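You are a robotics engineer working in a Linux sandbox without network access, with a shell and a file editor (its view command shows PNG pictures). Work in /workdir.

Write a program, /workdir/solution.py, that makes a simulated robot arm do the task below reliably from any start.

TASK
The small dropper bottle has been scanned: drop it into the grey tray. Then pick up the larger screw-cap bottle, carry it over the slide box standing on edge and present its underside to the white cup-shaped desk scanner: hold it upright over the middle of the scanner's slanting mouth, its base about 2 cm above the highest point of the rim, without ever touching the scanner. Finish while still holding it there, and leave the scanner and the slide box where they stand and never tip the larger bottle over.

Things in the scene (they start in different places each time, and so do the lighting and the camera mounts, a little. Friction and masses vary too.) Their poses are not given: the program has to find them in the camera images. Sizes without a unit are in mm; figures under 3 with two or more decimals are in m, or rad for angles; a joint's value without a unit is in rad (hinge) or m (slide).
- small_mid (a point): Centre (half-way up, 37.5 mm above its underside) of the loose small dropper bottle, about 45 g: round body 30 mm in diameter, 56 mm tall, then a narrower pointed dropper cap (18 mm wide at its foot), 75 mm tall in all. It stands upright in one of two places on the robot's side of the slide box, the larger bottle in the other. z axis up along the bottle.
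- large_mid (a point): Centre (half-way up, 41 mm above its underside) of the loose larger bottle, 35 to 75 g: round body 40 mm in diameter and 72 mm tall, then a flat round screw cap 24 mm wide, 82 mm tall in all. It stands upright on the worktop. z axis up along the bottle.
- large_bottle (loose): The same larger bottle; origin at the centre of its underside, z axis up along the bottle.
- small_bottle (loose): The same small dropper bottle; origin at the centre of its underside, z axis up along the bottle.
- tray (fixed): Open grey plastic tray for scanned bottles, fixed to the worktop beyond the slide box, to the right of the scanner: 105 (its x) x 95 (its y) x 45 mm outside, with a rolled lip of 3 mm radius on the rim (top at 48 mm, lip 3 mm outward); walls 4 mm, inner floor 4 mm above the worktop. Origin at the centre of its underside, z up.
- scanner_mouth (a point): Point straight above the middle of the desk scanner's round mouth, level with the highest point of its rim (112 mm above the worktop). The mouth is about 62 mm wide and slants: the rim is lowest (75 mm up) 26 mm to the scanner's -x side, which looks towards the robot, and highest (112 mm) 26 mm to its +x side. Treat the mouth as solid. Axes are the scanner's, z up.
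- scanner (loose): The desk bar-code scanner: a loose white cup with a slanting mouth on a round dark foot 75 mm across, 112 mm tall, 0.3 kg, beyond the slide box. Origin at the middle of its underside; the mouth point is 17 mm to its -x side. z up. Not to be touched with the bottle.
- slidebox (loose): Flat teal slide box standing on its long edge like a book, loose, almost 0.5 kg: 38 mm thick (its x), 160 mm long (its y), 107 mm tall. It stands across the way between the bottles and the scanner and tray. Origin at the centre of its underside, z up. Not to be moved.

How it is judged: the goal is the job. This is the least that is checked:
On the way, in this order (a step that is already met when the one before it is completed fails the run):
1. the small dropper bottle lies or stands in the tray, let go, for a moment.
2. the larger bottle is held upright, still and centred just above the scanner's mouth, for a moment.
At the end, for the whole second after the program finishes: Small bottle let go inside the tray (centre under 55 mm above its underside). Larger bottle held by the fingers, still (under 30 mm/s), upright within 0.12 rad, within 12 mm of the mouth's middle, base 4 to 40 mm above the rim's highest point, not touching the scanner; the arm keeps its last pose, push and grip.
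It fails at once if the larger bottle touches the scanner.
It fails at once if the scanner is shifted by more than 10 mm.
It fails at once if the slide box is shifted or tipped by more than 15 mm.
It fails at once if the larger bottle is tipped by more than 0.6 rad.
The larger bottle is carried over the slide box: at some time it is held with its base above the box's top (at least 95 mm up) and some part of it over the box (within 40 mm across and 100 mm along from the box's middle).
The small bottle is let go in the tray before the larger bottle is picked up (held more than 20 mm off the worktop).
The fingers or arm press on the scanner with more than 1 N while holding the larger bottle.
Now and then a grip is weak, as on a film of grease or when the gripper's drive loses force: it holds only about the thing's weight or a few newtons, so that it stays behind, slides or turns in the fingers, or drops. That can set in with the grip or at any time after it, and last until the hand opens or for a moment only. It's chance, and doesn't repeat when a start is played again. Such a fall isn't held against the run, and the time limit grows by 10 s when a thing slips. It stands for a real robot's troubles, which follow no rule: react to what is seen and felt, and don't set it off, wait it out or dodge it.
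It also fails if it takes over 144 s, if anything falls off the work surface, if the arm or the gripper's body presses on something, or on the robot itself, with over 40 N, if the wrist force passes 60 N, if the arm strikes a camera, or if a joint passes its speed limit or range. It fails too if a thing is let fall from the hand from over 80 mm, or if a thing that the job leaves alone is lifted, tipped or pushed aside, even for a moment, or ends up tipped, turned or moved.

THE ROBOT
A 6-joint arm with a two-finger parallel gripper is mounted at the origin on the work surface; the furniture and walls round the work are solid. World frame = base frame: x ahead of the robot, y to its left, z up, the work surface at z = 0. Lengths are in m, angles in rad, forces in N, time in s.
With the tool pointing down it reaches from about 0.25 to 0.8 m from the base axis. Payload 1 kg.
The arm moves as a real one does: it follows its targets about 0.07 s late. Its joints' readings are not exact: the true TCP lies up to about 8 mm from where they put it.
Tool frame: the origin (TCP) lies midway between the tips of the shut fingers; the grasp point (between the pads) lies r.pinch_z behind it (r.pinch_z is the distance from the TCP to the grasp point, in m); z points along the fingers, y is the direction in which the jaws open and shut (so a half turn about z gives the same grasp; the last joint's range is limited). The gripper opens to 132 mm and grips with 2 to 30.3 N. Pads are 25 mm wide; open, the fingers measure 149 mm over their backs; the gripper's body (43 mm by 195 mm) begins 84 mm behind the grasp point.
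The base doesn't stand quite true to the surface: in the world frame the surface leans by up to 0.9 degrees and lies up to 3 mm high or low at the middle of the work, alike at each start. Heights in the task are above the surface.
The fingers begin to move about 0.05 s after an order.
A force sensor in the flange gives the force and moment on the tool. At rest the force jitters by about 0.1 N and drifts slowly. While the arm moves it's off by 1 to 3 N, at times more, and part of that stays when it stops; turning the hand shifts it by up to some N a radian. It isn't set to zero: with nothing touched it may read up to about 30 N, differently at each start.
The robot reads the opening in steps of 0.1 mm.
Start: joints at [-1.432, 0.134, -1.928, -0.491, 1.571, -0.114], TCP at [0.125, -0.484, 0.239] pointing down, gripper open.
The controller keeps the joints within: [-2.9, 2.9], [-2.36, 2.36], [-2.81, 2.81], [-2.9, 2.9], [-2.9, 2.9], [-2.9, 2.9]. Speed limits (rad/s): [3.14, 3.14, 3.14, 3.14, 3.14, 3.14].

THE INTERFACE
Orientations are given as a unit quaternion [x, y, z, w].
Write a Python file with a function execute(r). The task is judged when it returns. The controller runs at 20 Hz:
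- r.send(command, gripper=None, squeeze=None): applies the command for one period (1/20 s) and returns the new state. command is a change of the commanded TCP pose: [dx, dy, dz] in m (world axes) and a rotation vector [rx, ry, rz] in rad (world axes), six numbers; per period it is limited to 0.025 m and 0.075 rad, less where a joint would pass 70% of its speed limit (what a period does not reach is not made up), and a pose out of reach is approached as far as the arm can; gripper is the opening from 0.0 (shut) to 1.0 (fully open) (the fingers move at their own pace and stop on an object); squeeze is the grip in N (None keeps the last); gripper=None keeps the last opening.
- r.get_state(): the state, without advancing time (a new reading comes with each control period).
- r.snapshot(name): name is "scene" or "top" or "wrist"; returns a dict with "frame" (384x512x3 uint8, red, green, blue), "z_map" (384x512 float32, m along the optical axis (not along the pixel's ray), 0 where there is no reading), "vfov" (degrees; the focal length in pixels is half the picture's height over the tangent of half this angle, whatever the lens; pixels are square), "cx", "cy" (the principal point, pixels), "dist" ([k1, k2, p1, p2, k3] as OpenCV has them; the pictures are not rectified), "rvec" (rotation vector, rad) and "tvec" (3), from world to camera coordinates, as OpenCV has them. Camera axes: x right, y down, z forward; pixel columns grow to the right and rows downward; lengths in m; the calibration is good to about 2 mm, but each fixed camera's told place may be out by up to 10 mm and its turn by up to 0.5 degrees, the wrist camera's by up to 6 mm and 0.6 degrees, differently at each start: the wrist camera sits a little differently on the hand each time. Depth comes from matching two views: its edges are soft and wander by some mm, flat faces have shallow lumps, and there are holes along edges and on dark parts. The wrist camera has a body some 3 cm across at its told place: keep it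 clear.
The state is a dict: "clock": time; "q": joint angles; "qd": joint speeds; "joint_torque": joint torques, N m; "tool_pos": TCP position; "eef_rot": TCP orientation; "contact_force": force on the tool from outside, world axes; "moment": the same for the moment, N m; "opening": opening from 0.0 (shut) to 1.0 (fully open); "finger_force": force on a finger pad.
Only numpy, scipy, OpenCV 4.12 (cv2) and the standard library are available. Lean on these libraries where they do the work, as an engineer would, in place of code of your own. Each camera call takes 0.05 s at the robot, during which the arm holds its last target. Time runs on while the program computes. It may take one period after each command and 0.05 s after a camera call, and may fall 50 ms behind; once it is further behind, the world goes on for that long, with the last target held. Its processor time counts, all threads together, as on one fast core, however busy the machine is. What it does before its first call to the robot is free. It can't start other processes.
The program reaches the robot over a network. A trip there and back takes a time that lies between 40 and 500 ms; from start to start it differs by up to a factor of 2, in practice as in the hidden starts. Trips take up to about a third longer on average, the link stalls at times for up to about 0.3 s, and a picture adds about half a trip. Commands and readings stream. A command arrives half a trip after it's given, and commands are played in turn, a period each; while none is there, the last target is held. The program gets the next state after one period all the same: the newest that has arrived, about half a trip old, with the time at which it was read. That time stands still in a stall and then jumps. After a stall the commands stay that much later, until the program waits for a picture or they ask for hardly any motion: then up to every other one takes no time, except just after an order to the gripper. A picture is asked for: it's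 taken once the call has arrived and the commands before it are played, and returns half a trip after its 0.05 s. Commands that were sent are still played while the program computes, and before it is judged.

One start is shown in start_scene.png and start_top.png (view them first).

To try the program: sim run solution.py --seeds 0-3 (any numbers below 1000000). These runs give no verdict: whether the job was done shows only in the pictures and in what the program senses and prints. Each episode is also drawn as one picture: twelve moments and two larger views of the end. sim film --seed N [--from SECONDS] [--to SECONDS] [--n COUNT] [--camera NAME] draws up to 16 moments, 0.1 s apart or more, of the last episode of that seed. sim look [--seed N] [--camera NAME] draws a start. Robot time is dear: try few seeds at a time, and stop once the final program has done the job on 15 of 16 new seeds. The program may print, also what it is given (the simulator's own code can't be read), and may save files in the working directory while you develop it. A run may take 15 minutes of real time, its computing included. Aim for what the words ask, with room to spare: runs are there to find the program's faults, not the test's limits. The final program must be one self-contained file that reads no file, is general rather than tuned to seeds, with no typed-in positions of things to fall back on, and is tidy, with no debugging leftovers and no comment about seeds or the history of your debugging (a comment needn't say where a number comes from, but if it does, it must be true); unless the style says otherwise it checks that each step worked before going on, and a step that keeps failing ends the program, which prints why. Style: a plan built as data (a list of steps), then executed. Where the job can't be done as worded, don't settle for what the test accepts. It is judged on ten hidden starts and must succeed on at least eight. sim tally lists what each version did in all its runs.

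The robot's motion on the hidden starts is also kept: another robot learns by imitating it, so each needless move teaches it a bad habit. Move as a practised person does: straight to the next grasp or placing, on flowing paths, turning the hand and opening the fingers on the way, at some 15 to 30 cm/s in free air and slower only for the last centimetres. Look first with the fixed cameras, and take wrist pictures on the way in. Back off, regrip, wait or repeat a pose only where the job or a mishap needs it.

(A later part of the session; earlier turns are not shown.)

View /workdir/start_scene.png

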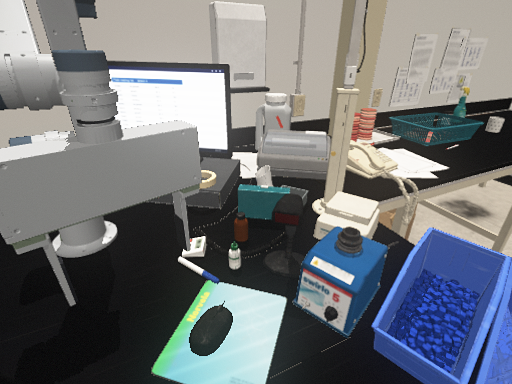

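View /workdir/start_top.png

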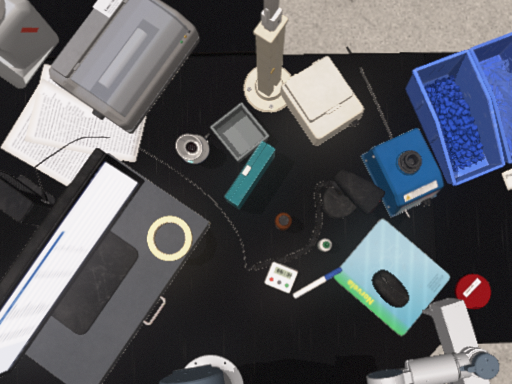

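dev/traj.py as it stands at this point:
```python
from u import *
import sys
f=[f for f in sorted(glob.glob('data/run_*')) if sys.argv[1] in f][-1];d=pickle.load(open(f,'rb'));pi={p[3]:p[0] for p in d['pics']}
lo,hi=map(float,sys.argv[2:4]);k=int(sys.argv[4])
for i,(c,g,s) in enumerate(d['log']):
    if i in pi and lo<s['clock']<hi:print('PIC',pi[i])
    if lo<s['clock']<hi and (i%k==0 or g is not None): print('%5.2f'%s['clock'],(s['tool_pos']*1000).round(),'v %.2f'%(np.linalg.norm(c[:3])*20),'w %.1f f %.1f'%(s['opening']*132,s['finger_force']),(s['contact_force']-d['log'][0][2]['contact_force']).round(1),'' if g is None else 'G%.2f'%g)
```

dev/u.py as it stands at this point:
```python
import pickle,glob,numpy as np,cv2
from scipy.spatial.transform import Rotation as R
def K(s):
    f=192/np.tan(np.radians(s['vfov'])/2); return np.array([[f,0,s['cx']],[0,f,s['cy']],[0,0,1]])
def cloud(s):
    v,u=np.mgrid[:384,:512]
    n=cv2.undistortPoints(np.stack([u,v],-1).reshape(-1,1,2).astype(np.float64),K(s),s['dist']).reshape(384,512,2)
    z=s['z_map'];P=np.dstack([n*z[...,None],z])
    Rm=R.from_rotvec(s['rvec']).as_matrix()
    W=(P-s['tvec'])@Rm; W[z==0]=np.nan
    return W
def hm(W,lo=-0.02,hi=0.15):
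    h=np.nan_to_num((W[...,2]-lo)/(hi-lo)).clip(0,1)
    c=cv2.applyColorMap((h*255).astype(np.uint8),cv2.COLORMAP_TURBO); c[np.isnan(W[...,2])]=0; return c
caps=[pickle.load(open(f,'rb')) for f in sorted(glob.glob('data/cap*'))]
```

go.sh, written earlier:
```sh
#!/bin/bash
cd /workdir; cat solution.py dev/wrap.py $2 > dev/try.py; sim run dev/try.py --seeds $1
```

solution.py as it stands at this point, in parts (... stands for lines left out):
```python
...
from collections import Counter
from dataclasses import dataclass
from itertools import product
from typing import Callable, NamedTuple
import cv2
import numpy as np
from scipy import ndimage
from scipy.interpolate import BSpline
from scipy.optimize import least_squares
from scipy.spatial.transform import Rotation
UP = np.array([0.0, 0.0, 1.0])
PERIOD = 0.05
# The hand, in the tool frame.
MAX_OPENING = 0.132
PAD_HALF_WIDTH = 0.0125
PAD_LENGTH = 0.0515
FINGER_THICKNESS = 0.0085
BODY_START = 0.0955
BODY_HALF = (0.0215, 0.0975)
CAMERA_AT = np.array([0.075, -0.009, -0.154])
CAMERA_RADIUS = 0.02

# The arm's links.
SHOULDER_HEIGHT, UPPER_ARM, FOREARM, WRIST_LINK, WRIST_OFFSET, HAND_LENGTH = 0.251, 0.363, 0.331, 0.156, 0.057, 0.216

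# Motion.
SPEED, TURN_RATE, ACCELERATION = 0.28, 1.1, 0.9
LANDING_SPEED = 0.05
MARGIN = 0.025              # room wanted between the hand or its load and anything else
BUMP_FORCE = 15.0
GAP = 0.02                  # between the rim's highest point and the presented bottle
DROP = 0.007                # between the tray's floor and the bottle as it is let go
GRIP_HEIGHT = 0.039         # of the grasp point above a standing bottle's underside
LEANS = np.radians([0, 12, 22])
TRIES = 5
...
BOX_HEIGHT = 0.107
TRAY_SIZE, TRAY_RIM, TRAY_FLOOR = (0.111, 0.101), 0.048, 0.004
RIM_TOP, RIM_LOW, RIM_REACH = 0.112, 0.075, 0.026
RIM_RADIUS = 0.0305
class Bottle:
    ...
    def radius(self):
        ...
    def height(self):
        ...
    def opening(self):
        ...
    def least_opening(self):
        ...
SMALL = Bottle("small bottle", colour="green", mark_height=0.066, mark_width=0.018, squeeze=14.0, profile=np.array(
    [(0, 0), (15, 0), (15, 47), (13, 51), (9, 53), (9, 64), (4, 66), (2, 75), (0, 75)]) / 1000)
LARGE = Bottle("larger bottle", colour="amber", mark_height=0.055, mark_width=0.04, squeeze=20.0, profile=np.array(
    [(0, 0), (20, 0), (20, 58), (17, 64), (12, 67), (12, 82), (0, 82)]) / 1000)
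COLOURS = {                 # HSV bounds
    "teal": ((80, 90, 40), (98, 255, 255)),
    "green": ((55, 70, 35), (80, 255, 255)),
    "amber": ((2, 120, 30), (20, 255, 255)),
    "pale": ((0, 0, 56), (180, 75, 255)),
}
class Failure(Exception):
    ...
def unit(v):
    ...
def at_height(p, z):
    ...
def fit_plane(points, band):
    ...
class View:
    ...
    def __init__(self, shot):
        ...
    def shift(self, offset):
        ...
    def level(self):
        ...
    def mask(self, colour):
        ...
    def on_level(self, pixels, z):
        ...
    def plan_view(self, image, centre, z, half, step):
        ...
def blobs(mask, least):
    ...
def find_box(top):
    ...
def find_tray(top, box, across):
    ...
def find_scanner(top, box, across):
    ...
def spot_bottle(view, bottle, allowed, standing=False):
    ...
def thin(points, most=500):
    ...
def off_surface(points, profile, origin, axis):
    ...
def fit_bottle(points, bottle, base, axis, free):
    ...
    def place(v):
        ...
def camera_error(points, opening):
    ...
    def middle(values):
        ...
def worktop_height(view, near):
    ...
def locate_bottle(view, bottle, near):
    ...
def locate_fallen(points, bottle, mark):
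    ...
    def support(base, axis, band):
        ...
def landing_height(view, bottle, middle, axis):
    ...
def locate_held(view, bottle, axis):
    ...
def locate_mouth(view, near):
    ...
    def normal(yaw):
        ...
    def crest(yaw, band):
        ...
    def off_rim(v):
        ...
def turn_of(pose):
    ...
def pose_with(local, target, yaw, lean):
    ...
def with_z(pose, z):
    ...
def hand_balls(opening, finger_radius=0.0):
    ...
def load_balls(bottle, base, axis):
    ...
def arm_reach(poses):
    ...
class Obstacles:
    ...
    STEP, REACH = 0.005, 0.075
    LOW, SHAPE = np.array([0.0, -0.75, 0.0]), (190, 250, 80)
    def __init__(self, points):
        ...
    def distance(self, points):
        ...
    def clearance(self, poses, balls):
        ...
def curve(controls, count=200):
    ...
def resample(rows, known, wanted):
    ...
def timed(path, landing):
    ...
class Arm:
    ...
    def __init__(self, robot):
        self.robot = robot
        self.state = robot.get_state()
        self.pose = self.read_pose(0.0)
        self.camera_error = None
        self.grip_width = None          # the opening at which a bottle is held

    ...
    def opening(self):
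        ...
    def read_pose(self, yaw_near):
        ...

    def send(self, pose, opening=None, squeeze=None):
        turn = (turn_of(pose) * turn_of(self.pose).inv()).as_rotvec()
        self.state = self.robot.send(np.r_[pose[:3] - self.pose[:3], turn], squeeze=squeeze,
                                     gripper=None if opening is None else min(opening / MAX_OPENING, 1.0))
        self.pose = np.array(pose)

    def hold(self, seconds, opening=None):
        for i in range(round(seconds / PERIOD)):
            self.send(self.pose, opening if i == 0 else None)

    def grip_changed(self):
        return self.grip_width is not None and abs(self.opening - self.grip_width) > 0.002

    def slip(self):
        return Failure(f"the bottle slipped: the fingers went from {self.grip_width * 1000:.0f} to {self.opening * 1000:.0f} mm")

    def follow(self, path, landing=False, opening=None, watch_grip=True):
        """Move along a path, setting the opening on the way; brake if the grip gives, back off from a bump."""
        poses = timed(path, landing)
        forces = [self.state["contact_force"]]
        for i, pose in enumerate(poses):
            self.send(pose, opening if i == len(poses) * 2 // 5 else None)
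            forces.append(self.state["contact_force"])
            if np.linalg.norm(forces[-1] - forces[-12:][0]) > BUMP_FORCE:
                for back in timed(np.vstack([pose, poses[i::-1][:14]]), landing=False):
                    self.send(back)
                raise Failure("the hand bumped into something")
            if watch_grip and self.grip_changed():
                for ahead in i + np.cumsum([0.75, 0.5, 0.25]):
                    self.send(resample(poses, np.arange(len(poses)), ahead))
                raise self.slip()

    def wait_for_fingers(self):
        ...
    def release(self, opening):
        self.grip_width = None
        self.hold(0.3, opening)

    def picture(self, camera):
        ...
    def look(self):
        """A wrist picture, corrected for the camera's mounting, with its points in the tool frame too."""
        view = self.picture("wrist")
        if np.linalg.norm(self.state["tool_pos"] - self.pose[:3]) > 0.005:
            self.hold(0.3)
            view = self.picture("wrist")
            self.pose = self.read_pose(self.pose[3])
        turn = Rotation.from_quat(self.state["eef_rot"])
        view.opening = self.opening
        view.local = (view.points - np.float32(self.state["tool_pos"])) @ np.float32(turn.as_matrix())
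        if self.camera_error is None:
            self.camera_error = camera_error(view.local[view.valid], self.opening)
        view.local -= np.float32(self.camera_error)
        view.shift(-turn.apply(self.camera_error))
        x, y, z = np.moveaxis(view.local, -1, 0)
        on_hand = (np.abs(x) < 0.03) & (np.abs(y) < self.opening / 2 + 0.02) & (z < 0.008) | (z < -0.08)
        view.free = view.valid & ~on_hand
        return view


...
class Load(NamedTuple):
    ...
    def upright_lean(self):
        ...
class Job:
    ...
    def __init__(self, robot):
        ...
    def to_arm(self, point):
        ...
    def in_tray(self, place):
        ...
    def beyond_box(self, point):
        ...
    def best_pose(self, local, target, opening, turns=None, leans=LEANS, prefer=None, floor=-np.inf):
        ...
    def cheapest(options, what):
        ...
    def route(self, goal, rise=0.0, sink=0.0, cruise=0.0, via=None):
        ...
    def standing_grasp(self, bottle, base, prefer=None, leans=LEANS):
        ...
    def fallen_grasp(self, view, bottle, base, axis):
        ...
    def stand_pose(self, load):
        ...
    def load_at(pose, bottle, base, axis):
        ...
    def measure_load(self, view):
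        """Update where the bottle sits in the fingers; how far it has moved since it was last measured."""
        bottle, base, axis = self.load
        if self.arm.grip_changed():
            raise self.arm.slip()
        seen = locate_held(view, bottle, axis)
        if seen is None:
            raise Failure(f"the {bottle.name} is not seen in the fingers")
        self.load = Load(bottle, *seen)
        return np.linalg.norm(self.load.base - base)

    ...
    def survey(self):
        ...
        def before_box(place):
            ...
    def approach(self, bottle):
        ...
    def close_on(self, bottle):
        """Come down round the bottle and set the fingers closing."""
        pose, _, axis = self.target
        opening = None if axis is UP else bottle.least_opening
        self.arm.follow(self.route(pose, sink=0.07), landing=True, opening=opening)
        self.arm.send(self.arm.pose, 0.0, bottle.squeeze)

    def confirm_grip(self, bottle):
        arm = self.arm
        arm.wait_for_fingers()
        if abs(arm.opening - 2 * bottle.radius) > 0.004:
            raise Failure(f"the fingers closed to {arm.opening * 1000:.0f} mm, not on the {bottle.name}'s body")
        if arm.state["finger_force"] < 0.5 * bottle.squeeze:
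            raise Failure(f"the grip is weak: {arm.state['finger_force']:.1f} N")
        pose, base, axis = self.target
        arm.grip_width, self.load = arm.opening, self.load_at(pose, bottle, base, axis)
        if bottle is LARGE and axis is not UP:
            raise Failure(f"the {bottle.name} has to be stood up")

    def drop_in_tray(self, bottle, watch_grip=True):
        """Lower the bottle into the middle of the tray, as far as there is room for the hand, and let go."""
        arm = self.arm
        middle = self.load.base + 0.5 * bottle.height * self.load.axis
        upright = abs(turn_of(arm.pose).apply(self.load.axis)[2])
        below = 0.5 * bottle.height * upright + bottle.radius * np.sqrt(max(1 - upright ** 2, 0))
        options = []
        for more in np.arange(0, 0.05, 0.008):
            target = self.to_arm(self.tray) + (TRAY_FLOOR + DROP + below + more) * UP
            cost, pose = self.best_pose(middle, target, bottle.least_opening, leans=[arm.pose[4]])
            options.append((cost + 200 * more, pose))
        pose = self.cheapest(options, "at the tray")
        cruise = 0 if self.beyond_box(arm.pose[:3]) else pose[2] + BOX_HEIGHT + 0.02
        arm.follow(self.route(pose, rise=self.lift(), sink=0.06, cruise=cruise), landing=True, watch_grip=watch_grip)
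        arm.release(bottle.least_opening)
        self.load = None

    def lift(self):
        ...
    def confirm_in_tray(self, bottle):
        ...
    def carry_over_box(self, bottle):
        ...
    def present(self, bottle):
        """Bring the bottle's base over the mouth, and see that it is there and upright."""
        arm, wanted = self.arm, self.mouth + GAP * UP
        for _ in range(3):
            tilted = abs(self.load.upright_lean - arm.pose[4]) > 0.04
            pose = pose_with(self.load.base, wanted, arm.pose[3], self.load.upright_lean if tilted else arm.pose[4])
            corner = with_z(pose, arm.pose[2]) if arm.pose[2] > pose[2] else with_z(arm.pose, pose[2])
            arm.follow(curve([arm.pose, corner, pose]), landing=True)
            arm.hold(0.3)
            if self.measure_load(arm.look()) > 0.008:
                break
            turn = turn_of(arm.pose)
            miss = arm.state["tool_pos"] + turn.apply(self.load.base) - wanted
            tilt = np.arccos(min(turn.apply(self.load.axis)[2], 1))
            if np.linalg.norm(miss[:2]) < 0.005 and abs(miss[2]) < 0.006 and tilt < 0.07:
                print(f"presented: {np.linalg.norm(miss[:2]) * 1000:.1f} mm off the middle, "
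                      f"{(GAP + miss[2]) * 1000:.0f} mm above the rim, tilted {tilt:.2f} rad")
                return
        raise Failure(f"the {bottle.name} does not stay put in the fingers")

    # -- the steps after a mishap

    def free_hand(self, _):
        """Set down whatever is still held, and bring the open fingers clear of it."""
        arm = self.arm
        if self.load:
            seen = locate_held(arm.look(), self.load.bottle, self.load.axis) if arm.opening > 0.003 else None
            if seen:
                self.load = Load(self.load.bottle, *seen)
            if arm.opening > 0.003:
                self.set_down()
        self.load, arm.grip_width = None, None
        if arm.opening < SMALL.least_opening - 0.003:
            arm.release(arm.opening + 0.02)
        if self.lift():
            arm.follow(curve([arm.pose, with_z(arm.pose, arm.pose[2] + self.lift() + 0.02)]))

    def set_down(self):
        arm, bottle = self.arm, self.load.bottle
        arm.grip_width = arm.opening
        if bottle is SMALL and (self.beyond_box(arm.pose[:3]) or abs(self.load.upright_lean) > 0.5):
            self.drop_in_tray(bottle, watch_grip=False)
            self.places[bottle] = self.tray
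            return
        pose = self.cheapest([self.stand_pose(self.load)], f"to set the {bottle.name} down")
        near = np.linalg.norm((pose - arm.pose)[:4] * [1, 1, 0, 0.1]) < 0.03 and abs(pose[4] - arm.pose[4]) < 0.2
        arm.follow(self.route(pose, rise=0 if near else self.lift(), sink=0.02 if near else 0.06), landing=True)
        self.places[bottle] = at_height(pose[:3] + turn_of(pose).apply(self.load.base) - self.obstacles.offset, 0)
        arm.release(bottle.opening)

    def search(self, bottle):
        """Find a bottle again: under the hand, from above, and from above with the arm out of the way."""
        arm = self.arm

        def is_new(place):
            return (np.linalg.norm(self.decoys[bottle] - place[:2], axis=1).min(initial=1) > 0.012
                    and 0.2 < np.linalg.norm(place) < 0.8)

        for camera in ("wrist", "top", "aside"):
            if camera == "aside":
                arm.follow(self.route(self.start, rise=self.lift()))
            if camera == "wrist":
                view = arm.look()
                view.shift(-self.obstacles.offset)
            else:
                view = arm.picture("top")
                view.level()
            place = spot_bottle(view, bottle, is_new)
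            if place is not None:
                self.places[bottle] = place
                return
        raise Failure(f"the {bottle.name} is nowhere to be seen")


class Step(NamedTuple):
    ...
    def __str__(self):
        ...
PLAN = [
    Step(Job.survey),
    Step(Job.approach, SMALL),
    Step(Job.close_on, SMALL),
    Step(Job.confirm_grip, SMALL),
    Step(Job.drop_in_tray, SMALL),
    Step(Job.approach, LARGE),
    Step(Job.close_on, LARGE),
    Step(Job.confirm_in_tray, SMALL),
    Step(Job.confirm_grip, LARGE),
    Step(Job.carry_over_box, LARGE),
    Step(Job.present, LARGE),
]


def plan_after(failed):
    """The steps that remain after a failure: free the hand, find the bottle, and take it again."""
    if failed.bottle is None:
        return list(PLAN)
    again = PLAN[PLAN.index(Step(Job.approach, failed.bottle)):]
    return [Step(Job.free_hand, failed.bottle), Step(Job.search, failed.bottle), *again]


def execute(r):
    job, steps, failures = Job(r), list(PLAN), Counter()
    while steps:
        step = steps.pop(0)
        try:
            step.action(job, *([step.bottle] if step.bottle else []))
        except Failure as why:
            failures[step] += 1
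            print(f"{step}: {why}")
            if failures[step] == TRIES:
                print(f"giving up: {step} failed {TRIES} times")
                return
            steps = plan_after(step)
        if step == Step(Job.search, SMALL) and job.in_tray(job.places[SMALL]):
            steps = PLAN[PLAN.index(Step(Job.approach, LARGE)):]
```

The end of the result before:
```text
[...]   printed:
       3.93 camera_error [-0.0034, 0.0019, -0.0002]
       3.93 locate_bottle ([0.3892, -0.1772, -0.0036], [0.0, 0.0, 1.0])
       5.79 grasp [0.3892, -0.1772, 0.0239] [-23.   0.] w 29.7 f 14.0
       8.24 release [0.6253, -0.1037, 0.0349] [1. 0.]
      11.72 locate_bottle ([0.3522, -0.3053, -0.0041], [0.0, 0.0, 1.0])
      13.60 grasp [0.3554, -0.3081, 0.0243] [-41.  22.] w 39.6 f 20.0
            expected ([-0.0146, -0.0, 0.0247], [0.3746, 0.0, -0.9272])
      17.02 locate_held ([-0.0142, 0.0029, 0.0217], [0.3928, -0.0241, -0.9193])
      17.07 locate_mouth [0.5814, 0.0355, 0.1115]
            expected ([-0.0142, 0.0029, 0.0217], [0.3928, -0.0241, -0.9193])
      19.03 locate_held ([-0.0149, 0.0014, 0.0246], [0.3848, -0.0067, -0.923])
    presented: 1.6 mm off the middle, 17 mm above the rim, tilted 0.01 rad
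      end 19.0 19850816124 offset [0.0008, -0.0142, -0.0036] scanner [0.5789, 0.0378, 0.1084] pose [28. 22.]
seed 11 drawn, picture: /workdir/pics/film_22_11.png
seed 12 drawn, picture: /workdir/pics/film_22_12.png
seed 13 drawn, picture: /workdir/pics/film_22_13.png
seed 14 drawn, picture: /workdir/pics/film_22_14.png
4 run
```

```bash
cd /workdir; python3 dev/traj.py 19827592720 12.2 14.3 1; echo; python3 dev/traj.py 19859920738 12.6 15.5 1; python3 - <<'E'
import sys;sys.path.insert(0,'dev')
from u import *
for f in sorted(glob.glob('data/run_*'))[-4:]:
    d=pickle.load(open(f,'rb'))
    for n,s,st,i in d['pics']:
        if n=='wrist':
            Rm=R.from_rotvec(s['rvec']).as_matrix();T=R.from_quat(st['eef_rot']).as_matrix()
            cmd=d['log'][0][2]['tool_pos']+sum(l[0][:3] for l in d['log'][:i])
            print((T.T@(-Rm.T@s['tvec']-st['tool_pos'])*1000).round(2),R.from_matrix(T.T@Rm.T).as_rotvec().round(4),abs(st['qd']).max().round(3),((st['tool_pos']-cmd)*1000).round(1))
E
```

```bash
cd /workdir; sim film --seed 13 --from 13.3 --to 15.6 --n 12 --camera scene
```

```text
PIC top
12.96 [ 389. -199.   24.] v 0.00 w 39.6 f 20.0 [ 0.4 -1.9  0.8] 
12.96 [ 389. -199.   24.] v 0.00 w 39.6 f 20.0 [ 0.4 -1.9  0.8] 
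13.12 [ 389. -199.   24.] v 0.00 w 39.9 f 5.3 [ 0.5 -1.6  0.4] 
13.17 [ 389. -199.   24.] v 0.00 w 39.9 f 4.6 [ 0.6 -1.8  0.3] G0.45
13.23 [ 389. -199.   24.] v 0.00 w 39.9 f 4.5 [ 0.6 -1.6  0.4] 
13.28 [ 389. -199.   24.] v 0.00 w 39.9 f 4.5 [ 0.4 -1.7  0.4] 
13.28 [ 389. -199.   24.] v 0.00 w 39.9 f 4.5 [ 0.4 -1.7  0.4] 
13.32 [ 389. -199.   24.] v 0.00 w 39.9 f 4.5 [ 0.6 -1.7  0.3] 
13.43 [ 389. -199.   24.] v 0.00 w 39.9 f 4.5 [ 0.5 -1.7  0.5] 
13.47 [ 389. -199.   24.] v 0.01 w 39.9 f 4.5 [ 0.6 -1.6  0.1] 
13.53 [ 389. -199.   24.] v 0.03 w 39.9 f 4.5 [ 0.5 -1.5  0.3] 
13.57 [ 389. -199.   24.] v 0.07 w 39.9 f 4.5 [ 0.6 -1.5  0.4] 
13.62 [ 389. -199.   24.] v 0.11 w 39.9 f 4.5 [ 0.4 -1.6  0.4] 
13.67 [ 389. -199.   24.] v 0.16 w 39.9 f 4.5 [ 0.5 -1.9  0.3] 
13.72 [ 389. -199.   24.] v 0.20 w 41.7 f 0.0 [ 0.5 -1.9  0.4] 
13.77 [ 389. -199.   24.] v 0.24 w 49.7 f 0.0 [ 0.4 -1.8  0. ] 
13.82 [ 389. -199.   24.] v 0.24 w 56.3 f 0.0 [ 0.3 -2.3  0.5] 
13.88 [ 390. -199.   24.] v 0.22 w 58.9 f 0.0 [ 0.4 -1.9  0.3] 
13.92 [ 390. -199.   24.] v 0.18 w 59.5 f 0.0 [ 0.5 -1.9  0.1] 
13.95 [ 390. -199.   24.] v 0.13 w 59.7 f 0.0 [ 0.5 -2.   0.3] 
14.02 [ 390. -199.   24.] v 0.08 w 59.8 f 0.0 [ 0.4 -1.9 -0.1] 
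14.07 [ 390. -199.   24.] v 0.04 w 60.0 f 0.0 [ 0.1 -2.3 -0.3] 
14.12 [ 390. -199.   26.] v 0.02 w 60.0 f 0.0 [ 0.3 -2.1 -0.8] 
14.18 [ 389. -199.   30.] v 0.00 w 60.0 f 0.0 [ 0.6 -2.4 -1.9] 

PIC top
13.40 [ 381. -178.   23.] v 0.00 w 39.8 f 11.2 [ 1.  -3.1  0.9] 
13.43 [ 381. -178.   23.] v 0.01 w 39.9 f 3.5 [ 0.8 -3.3  0.6] 
13.46 [ 381. -178.   23.] v 0.03 w 39.9 f 2.1 [ 1.  -3.1  0.4] 
13.51 [ 381. -178.   23.] v 0.07 w 39.9 f 1.6 [ 0.9 -3.3  0.6] 
13.60 [ 381. -178.   23.] v 0.11 w 39.9 f 1.6 [ 0.7 -3.1  0.7] 
13.65 [ 381. -178.   23.] v 0.16 w 39.9 f 1.6 [ 1.  -3.   0.8] 
13.68 [ 381. -178.   23.] v 0.20 w 39.9 f 1.6 [ 0.8 -3.2  0.6] 
13.72 [ 381. -178.   23.] v 0.24 w 39.9 f 1.6 [ 0.9 -2.8  0.6] 
13.79 [ 381. -178.   23.] v 0.27 w 39.9 f 1.6 [ 0.7 -3.2  0.6] 
13.83 [ 381. -178.   23.] v 0.28 w 39.9 f 1.6 [ 1.  -3.3  0.6] 
13.88 [ 381. -178.   23.] v 0.28 w 39.9 f 1.6 [ 0.6 -3.   0.6] 
13.93 [ 381. -178.   23.] v 0.28 w 39.9 f 1.6 [ 0.6 -3.2  0.6] 
13.97 [ 381. -178.   23.] v 0.28 w 39.9 f 1.6 [ 0.8 -3.1  0.7] 
14.03 [ 381. -178.   24.] v 0.27 w 39.9 f 1.6 [ 1.1 -3.   0.1] 
14.09 [ 381. -178.   25.] v 0.26 w 39.9 f 1.6 [ 0.3 -2.8 -0.7] 
14.14 [ 381. -178.   29.] v 0.25 w 39.9 f 1.6 [ 0.7 -3.  -1.5] 
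14.19 [ 381. -178.   34.] v 0.24 w 39.9 f 1.6 [ 0.8 -1.8 -1.6] 
14.25 [ 381. -177.   43.] v 0.24 w 39.9 f 1.6 [ 0.9 -2.8 -2.2] 
14.30 [ 382. -178.   52.] v 0.24 w 39.9 f 1.6 [ 0.7 -2.9 -1.1] 
14.33 [ 381. -178.   58.] v 0.24 w 39.9 f 1.6 [ 1.4 -3.1 -2.1] 
14.38 [ 381. -177.   69.] v 0.24 w 39.0 f 0.0 [ 1.8 -2.6 -1.4] 
14.44 [ 381. -177.   85.] v 0.23 w 14.3 f 0.0 [ 0.8 -2.6 -0.5] 
14.50 [ 381. -178.  103.] v 0.17 w 4.2 f 0.0 [ 0.8 -2.4  0. ] 
14.55 [ 383. -177.  117.] v 0.11 w 1.5 f 0.0 [ 1.8 -2.5 -1.1] 
14.60 [ 385. -175.  131.] v 0.05 w 0.4 f 0.0 [ 2.3 -4.4 -1. ] 
14.64 [ 388. -172.  142.] v 0.00 w 0.4 f 0.0 [ 0.8 -4.2  0.1] G0.15
14.69 [ 393. -167.  154.] v 0.00 w 0.4 f 0.0 [-0.1 -3.2 -0. ] 
14.75 [ 401. -160.  164.] v 0.00 w 0.4 f 0.0 [-0.2 -2.6  1. ] 
14.80 [ 408. -152.  170.] v 0.00 w 0.4 f 0.0 [ 0.8 -3.3 -0.1] 
14.82 [ 411. -149.  172.] v 0.00 w 0.4 f 0.0 [ 0.9 -3.8  0.1] 
14.87 [ 418. -141.  176.] v 0.00 w 0.4 f 0.0 [ 0.1 -3.5 -0. ] 
[  74.72   -8.51 -155.11] [-0.2153 -0.2139  1.5617] 0.003 [ 0.1 -0.5  0.9]
[  74.36   -9.41 -154.42] [-0.2166 -0.217   1.5602] 0.013 [0.6 0.7 0.9]
[  74.43   -8.43 -155.39] [-0.2145 -0.2135  1.5643] 0.008 [-0.4 -0.4  0.8]
[  74.92   -8.48 -154.5 ] [-0.2154 -0.2152  1.5613] 0.009 [0.3 0.1 0.4]
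[  74.04   -8.67 -154.32] [-0.2159 -0.2161  1.5607] 0.009 [-0.1 -0.1  1. ]
[  74.73   -8.59 -154.57] [-0.2167 -0.2169  1.5612] 0.002 [ 0.2 -0.6  1.1]
[  74.06   -7.05 -155.35] [-0.2159 -0.213   1.5657] 0.009 [-0.3 -1.   0.7]
[  74.61   -8.61 -153.91] [-0.2159 -0.2164  1.5612] 0.002 [0.6 0.2 0.5]
[  73.95   -8.71 -154.49] [-0.2156 -0.2158  1.5606] 0.009 [-0.1 -0.2  0.8]
[  75.03   -9.77 -153.93] [-0.2163 -0.217   1.5579] 0.011 [0.6 0.2 1.1]
[  75.19   -8.73 -156.73] [-0.217  -0.2094  1.5636] 0.008 [-0.2 -0.1  0.7]
[  74.59   -8.6  -153.86] [-0.2158 -0.2167  1.5612] 0.006 [0.3 0.1 0.2]
[  74.72   -8.64 -154.9 ] [-0.2154 -0.2148  1.5607] 0.009 [ 0.4 -0.5  1.3]
[  74.48   -9.37 -154.08] [-0.2162 -0.2175  1.5592] 0.007 [ 0.6 -0.1  0.8]
[  74.47   -9.11 -155.26] [-0.2142 -0.2137  1.5609] 0.008 [0.3 0.2 0.8]
[  74.47   -8.82 -153.47] [-0.2175 -0.2181  1.5601] 0.002 [-0.2 -0.7  0.3]
[  73.83   -7.3  -154.64] [-0.2152 -0.2152  1.5646] 0.003 [ 0.  -0.4  0.6]
[  75.19   -8.38 -155.06] [-0.2149 -0.2139  1.5615] 0.002 [ 0.   0.2 -0.1]
```

```text
picture: /workdir/pics/part_0_13.png
```

```bash
cd /workdir; python3 - <<'E'
exec(open('dev/ed.py').read())
rep("CAMERA_AT = np.array([0.075, -0.009, -0.154])\n","CAMERA_AT = np.array([0.0746, -0.0086, -0.154])\nCAMERA_TURN = Rotation.from_euler(\"ZX\", [np.pi / 2, -0.275])\n")
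rep('''        turn = Rotation.from_quat(self.state["eef_rot"])
        view.opening = self.opening
        view.local = (view.points - np.float32(self.state["tool_pos"])) @ np.float32(turn.as_matrix())
''','''        turn = Rotation.from_matrix(view.turn.T) * CAMERA_TURN.inv()
        view.opening = self.opening
        view.local = (view.points - np.float32(view.eye - turn.apply(CAMERA_AT))) @ np.float32(turn.as_matrix())
''')
rep('''        self.grip_width = None          # the opening at which a bottle is held
''','''        self.grip = None                # the opening and the finger force with which a bottle is held
''')
a=s.index("    def grip_changed");b=s.index("    def follow(")
s=s[:a]+'''    def grip_fault(self):
        """What has gone wrong with the grip, if anything."""
        if self.grip is None:
            return None
        width, force = self.grip
        if abs(self.opening - width) > 0.002:
            return Failure(f"the bottle slipped: the fingers went from {width * 1000:.0f} to {self.opening * 1000:.0f} mm")
        if self.state["finger_force"] < 0.5 * force:
            return Failure(f"the grip has weakened to {self.state['finger_force']:.1f} N")
        return None

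    def check_grip(self):
        if fault := self.grip_fault():
            raise fault

'''+s[b:]
rep("opening=None, watch_grip=True):\n        \"\"\"Move","opening=None):\n        \"\"\"Move")
rep("if watch_grip and self.grip_changed():","if fault := self.grip_fault():")
rep("                raise self.slip()\n","                raise fault\n")
rep("        self.grip_width = None\n        self.hold","        self.grip = None\n        self.hold")
rep('''        if self.arm.grip_changed():
            raise self.arm.slip()
''','''        self.arm.check_grip()
''')
rep('''        if arm.state["finger_force"] < 0.5 * bottle.squeeze:
            raise Failure(f"the grip is weak: {arm.state['finger_force']:.1f} N")
        pose, base, axis = self.target
        arm.grip_width, self.load = arm.opening, self.load_at(pose, bottle, base, axis)
''','''        pose, base, axis = self.target
        arm.grip, self.load = (arm.opening, bottle.squeeze), self.load_at(pose, bottle, base, axis)
        if arm.state["finger_force"] < 0.5 * bottle.squeeze:
            arm.hold(0.1)
        arm.check_grip()
''')
rep("def drop_in_tray(self, bottle, watch_grip=True):","def drop_in_tray(self, bottle):")
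rep(", landing=True, watch_grip=watch_grip)",", landing=True)")
rep('''        self.arm.follow(self.route(pose, sink=0.07), landing=True, opening=opening)
        self.arm.send(self.arm.pose, 0.0, bottle.squeeze)
''','''        around = arm.pose[2] < pose[2] + 0.07
        arm.follow(curve([arm.pose, pose]) if around else self.route(pose, sink=0.07), landing=True, opening=opening)
        arm.send(arm.pose, 0.0, bottle.squeeze)
''')
rep("        pose, _, axis = self.target\n","        arm, (pose, _, axis) = self.arm, self.target\n")
a=s.index("    def free_hand");b=s.index("    def search")
s=s[:a]+'''    def free_hand(self, bottle):
        """Set down whatever is still held. Take it again on the spot if it stands, else lift the fingers clear."""
        arm, load = self.arm, self.load
        if load and arm.opening > 0.003:
            self.load = load = Load(load.bottle, *(locate_held(arm.look(), load.bottle, load.axis) or load[1:]))
        if load and arm.opening > 0.003:
            arm.grip = (arm.opening, 0)
            if load.bottle is SMALL and (self.beyond_box(arm.pose[:3]) or abs(load.upright_lean) > 0.5):
                self.drop_in_tray(SMALL)
                return Step(Job.approach, LARGE)
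            base = self.set_down()
            if load.bottle is bottle and -0.1 < arm.pose[4] < LEANS[-1] + 0.1:
                self.target = (pose_with(self.pinch, base + GRIP_HEIGHT * UP, *arm.pose[3:]), base, UP)
                return Step(Job.close_on, bottle)
        elif self.lift():
            arm.release(max(arm.opening, bottle.least_opening))
        self.load = arm.grip = None
        if self.lift():
            arm.follow(curve([arm.pose, with_z(arm.pose, arm.pose[2] + self.lift() + 0.025)]))
        return None

    def set_down(self):
        """Stand the load on the worktop, straight below if it is still over its place; where its base then is."""
        arm, load = self.arm, self.load
        floor = self.obstacles.offset[2]
        base = arm.pose[:3] + turn_of(arm.pose).apply(load.base)
        at_home = np.linalg.norm((base - self.to_arm(self.homes[load.bottle]))[:2]) < 0.015
        if at_home and abs(load.upright_lean - arm.pose[4]) < 0.15:
            if base[2] > floor + 0.004:
                pose = pose_with(load.base, at_height(base, floor + 0.001), arm.pose[3], load.upright_lean)
                arm.follow(curve([arm.pose, pose]), landing=True)
        else:
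            pose = self.cheapest([self.stand_pose(load)], f"to set the {load.bottle.name} down")
            arm.follow(self.route(pose, rise=self.lift(), sink=0.06), landing=True)
            base = pose[:3] + turn_of(pose).apply(load.base)
        arm.hold(0.15)
        arm.release(load.bottle.opening)
        self.load, self.places[load.bottle] = None, at_height(base - self.obstacles.offset, 0)
        return at_height(base, floor)

'''+s[b:]
rep('''                self.places[bottle] = place
                return
''','''                self.places[bottle] = place
                done = bottle is SMALL and self.in_tray(place)
                return Step(Job.approach, LARGE if done else bottle)
''')
s=s[:s.index("def plan_after")]+'''def execute(r):
    """Run the plan. A step may name the step to go on from; after a failure the hand is freed and the bottle found."""
    job, steps, failures = Job(r), list(PLAN), Counter()
    while steps:
        step = steps.pop(0)
        try:
            resume = step.action(job, step.bottle) if step.bottle else step.action(job)
            if resume:
                steps = PLAN[PLAN.index(resume):]
        except Failure as why:
            print(f"{step}: {why}")
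            failures[step] += 1
            if failures[step] == TRIES:
                print(f"giving up: {step} failed {TRIES} times")
                return
            steps = [Step(Job.free_hand, step.bottle), Step(Job.search, step.bottle)] if step.bottle else list(PLAN)
'''
save()
E
cat > dev/inj.py <<'E'

def _inject(rr,J):
    """Fault test: let the fingers go slack for some periods, a given number of periods into a carry."""
    import os
    who,after,n=_CASE
    send=rr.send; c={'k':0}
    def s(cmd,gripper=None,squeeze=None):
        j=J[0]
        if j.load and j.load.bottle.name.startswith(who) or 0<c['k']<after+n+1:
            c['k']+=1
            if c['k']==after: gripper=j.arm.state['opening']+0.012; print('  INJECT',rr.get_state()['clock'],j.arm.pose.round(3))
            if c['k']==after+n and gripper is None and j.arm.grip: gripper=0.0
        return send(cmd,gripper=gripper,squeeze=squeeze)
    rr.send=s
E
cat > dev/inj.sh <<'E'
#!/bin/bash
cd /workdir; (cat dev/inj.py; echo "_CASE=('$2',$3,$4)") > dev/case.py; dev/go.sh $1 dev/case.py | grep -v "expected\|camera_error"
E
chmod +x dev/inj.sh; dev/inj.sh 20 small 11 4; dev/inj.sh 21 larger 20 4
```

```text
seed 20: ran (31.04 s, 0.62 s of it while the program computed)
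  peaks (forces smoothed over 0.04 s; joint_speed as a share of its limit): {'wrist_N': 2.32, 'joint_speed': 0.38}
  printed:
       3.83 locate_bottle ([0.395, -0.1765, -0.0034], [0.0, 0.0, 1.0])
       5.53 grasp [0.395, -0.1765, 0.0241] [-15.   0.] w 29.7 f 14.0
      INJECT 6.0417 [ 0.395 -0.176  0.107 -0.259  0.   ]
    drop in tray (small bottle): the grip has weakened to 0.0 N
       7.58 locate_held ([0.0289, 0.0006, -0.015], [-0.1366, -0.0, -0.9906])
      10.20 locate_bottle ([0.386, -0.2073, 0.0119], [-0.2765, -0.9607, -0.0265])
      11.00 locate_bottle ([0.3852, -0.2072, 0.0118], [-0.2719, -0.9621, -0.021])
      13.85 grasp [0.3765, -0.238, 0.0033] [-106.   10.] w 29.8 f 14.0
      17.69 release [0.6085, -0.0842, 0.0157] [32. 10.]
      21.29 locate_bottle ([0.3331, -0.2877, -0.0042], [0.0, 0.0, 1.0])
      23.10 grasp [0.3349, -0.2893, 0.0236] [-41.  12.] w 39.6 f 20.0
      26.19 locate_held ([-0.0072, 0.0005, 0.0271], [0.2211, 0.0095, -0.9752])
      26.26 locate_mouth [0.5643, 0.0106, 0.1106]
      28.09 locate_held ([-0.0072, 0.0003, 0.0271], [0.22, 0.0105, -0.9754])
    presented: 0.6 mm off the middle, 20 mm above the rim, tilted 0.02 rad
      end 28.1 19955821788 offset [0.0003, 0.0062, -0.0034] scanner [0.5659, 0.0127, 0.1086] pose [24. 12.]
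seed 20 drawn, picture: /workdir/pics/film_23_20.png
1 run
seed 21: ran (45.68 s, 0.86 s of it while the program computed)
  peaks (forces smoothed over 0.04 s; joint_speed as a share of its limit): {'wrist_N': 6.42, 'joint_speed': 0.7}
  printed:
       3.70 locate_bottle ([0.3326, -0.3051, -0.0041], [0.0, 0.0, 1.0])
       5.56 grasp [0.3326, -0.3051, 0.0234] [-0.  0.] w 29.7 f 14.0
       8.30 release [0.6223, -0.0782, 0.0344] [-7.  0.]
      11.27 locate_bottle ([0.4007, -0.197, -0.0035], [0.0, 0.0, 1.0])
      13.07 grasp [0.4007, -0.197, 0.024] [-26.   0.] w 39.6 f 20.0
      INJECT 14.0167 [ 0.448 -0.14   0.175 -0.266  0.   ]
    carry over box (larger bottle): the grip has weakened to 0.4 N
      15.70 locate_held None
      19.31 locate_bottle ([0.4196, -0.1218, 0.0172], [-0.6994, 0.7147, -0.0096])
      20.18 locate_bottle ([0.4199, -0.122, 0.0171], [-0.699, 0.7151, -0.0084])
      22.62 grasp [0.4017, -0.1034, 0.006] [-46.  20.] w 39.8 f 19.9
    confirm grip (larger bottle): the larger bottle has to be stood up
      23.47 locate_held ([0.038, 0.0013, 0.0043], [-0.9283, -0.0288, -0.3707])
      27.31 release [0.4103, -0.193, 0.0348] [-146.  -68.]
      33.14 locate_bottle ([0.4107, -0.1927, -0.0036], [0.0, 0.0, 1.0])
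      35.08 grasp [0.4107, -0.1927, 0.0239] [-28.   0.] w 39.6 f 20.0
    carry over box (larger bottle): the grip has weakened to 6.3 N
      36.16 locate_held ([0.0016, 0.0008, 0.0284], [-0.0266, -0.006, -0.9996])
      36.33 release [0.4107, -0.1927, 0.0276] [-28.   0.]
      37.78 grasp [0.4117, -0.1942, 0.0234] [-28.   0.] w 39.6 f 20.0
      40.57 locate_held ([-0.0003, 0.0012, 0.0261], [-0.014, -0.0181, -0.9997])
      40.62 locate_mouth [0.589, 0.0269, 0.111]
      42.57 locate_held ([-0.0004, 0.0008, 0.0262], [-0.0132, -0.0124, -0.9998])
    presented: 0.3 mm off the middle, 19 mm above the rim, tilted 0.02 rad
      end 42.6 19995298682 offset [-0.0116, -0.0132, -0.0041] scanner [0.5876, 0.0285, 0.1079] pose [23.  0.]
seed 21 drawn, picture: /workdir/pics/film_24_21.png
1 run
```

```bash
cd /workdir; sim film --seed 21 --from 18 --to 34 --n 16 --camera scene; python3 dev/traj.py 19995298682 22 33 5 | cut -c1-70
```

View /workdir/pics/film_23_20.png

```text
picture: /workdir/pics/part_1_21.png
PIC top
22.62 [ 402. -104.    7.] v 0.00 w 39.8 f 19.9 [-1.1 -0.1  3. ] 
PIC wrist
23.72 [ 402. -104.    7.] v 0.16 w 39.8 f 19.9 [-2.1 -0.2  6.2] 
23.96 [ 402. -104.    7.] v 0.26 w 39.8 f 19.9 [-2.4 -0.2  6.5] 
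24.18 [ 402. -104.   12.] v 0.11 w 39.8 f 19.9 [ 0.3  0.2 -0.9] 
24.47 [ 402. -104.   67.] v 0.06 w 39.8 f 19.9 [ 0.9 -0.2 -1. ] 
24.70 [ 401. -104.  118.] v 0.05 w 39.8 f 19.9 [-0.1  0.3 -0.3] 
24.97 [ 402. -109.  141.] v 0.04 w 39.8 f 19.9 [ 0.5  0.  -0. ] 
25.22 [ 403. -119.  148.] v 0.04 w 39.8 f 19.9 [ 0.5 -0.  -1.3] 
25.47 [ 405. -130.  154.] v 0.04 w 39.8 f 19.9 [0.4 0.1 0.1] 
25.70 [ 406. -139.  156.] v 0.04 w 39.8 f 19.9 [ 0.9  1.  -0.7] 
25.96 [ 407. -150.  156.] v 0.05 w 39.8 f 19.9 [ 0.4  2.6 -0.2] 
26.22 [ 410. -163.  156.] v 0.06 w 39.8 f 19.9 [ 0.5 -0.1  1.3] 
26.47 [ 411. -173.  154.] v 0.13 w 39.8 f 19.9 [2.  0.3 1.2] 
26.70 [ 412. -183.  149.] v 0.19 w 39.8 f 19.9 [ 1.1 -0.4  1. ] 
26.97 [ 412. -191.  130.] v 0.08 w 39.8 f 19.9 [ 0.5 -0.2  2.8] 
27.19 [ 411. -191.   94.] v 0.00 w 39.8 f 19.9 [ 2.2 -0.1  2.1] 
27.36 [ 411. -190.   61.] v 0.00 w 39.8 f 19.9 [ 2.  -0.7  1.7] G0.58
27.46 [ 411. -190.   49.] v 0.00 w 39.8 f 19.9 [ 1.5 -0.5  1.3] 
27.72 [ 411. -191.   35.] v 0.03 w 39.8 f 19.9 [ 1.8 -0.6  1.6] 
27.93 [ 411. -193.   36.] v 0.23 w 43.7 f 0.0 [ 1.8 -0.6  2.2] 
28.21 [ 410. -193.   36.] v 0.07 w 75.7 f 0.0 [ 2.  -0.4  2. ] 
PIC wrist
29.35 [ 410. -193.  116.] v 0.03 w 76.0 f 0.0 [ 1.9 -1.   2.2] 
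29.60 [ 410. -193.  116.] v 0.15 w 76.0 f 0.0 [ 2.1 -0.8  1.9] 
29.85 [ 410. -193.  116.] v 0.06 w 76.0 f 0.0 [ 1.6 -0.4  2. ] 
30.06 [ 410. -193.  128.] v 0.02 w 76.0 f 0.0 [ 1.1 -0.8  1. ] 
30.34 [ 406. -191.  160.] v 0.01 w 76.0 f 0.0 [ 1.7 -0.7  0.8] 
30.50 [ 406. -194.  170.] v 0.01 w 76.0 f 0.0 [2.  0.  1.9] G0.58
30.61 [ 406. -196.  175.] v 0.01 w 76.0 f 0.0 [ 1.4 -0.4  1.8] 
30.82 [ 404. -197.  180.] v 0.01 w 76.0 f 0.0 [0.6 0.5 1.2] 
31.11 [ 402. -199.  182.] v 0.01 w 76.0 f 0.0 [0.7 0.9 0.8] 
31.34 [ 399. -200.  183.] v 0.02 w 76.0 f 0.0 [-0.3  1.4  0.8] 
31.56 [ 398. -201.  181.] v 0.03 w 76.0 f 0.0 [-0.   1.1  0.7] 
31.82 [ 397. -203.  180.] v 0.07 w 76.0 f 0.0 [0.5 0.5 0.9] 
32.11 [ 395. -205.  176.] v 0.17 w 76.0 f 0.0 [-0.8  1.3  0.2] 
32.36 [ 393. -206.  167.] v 0.01 w 76.0 f 0.0 [-1.1  2.1  0.1]
```

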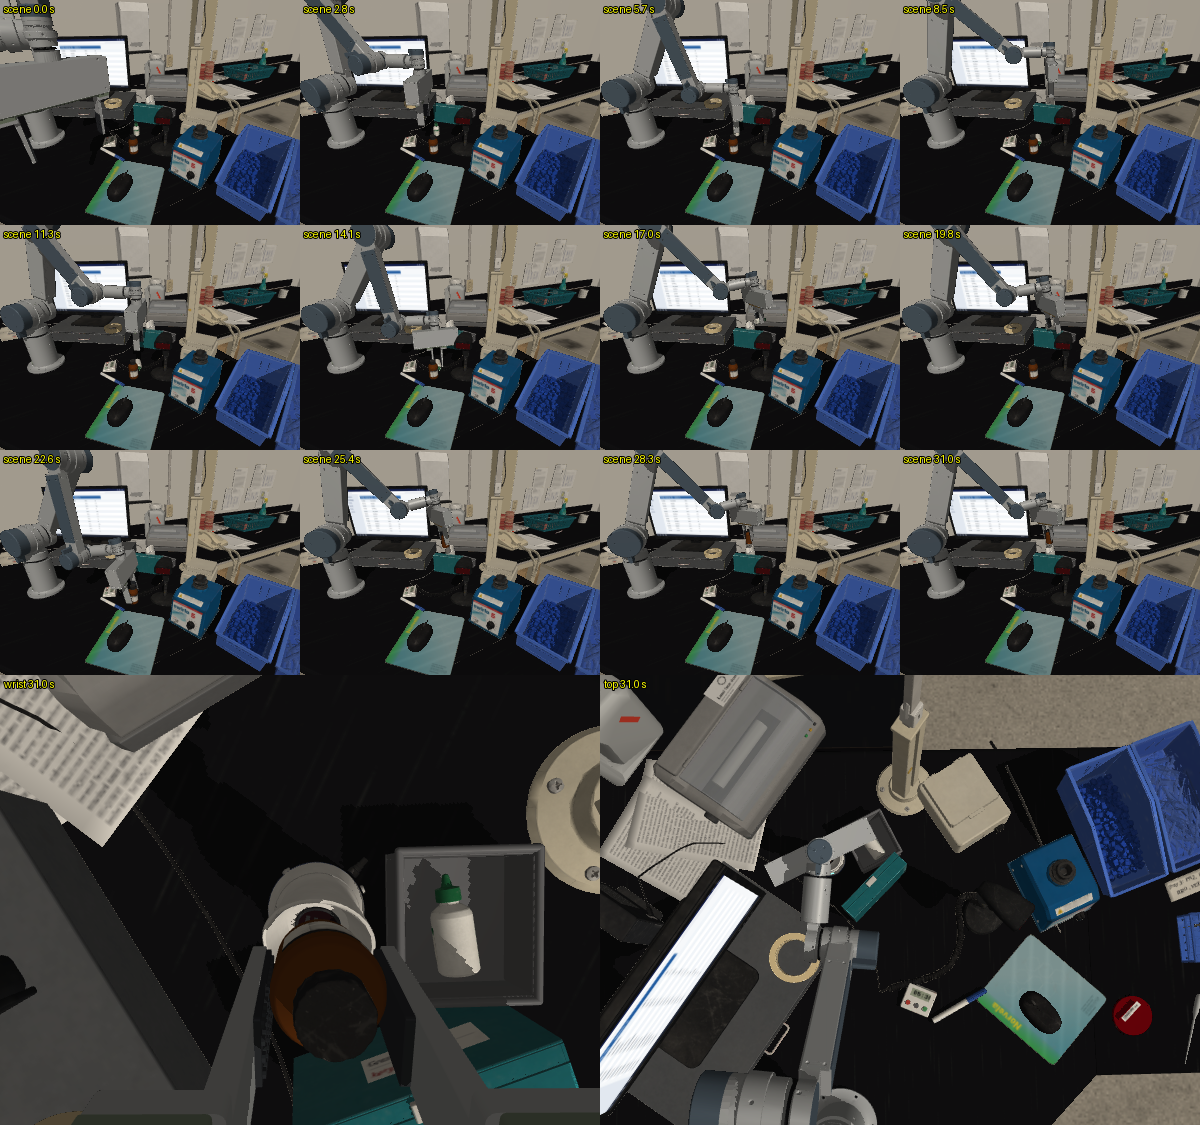

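View /workdir/pics/part_1_21.png

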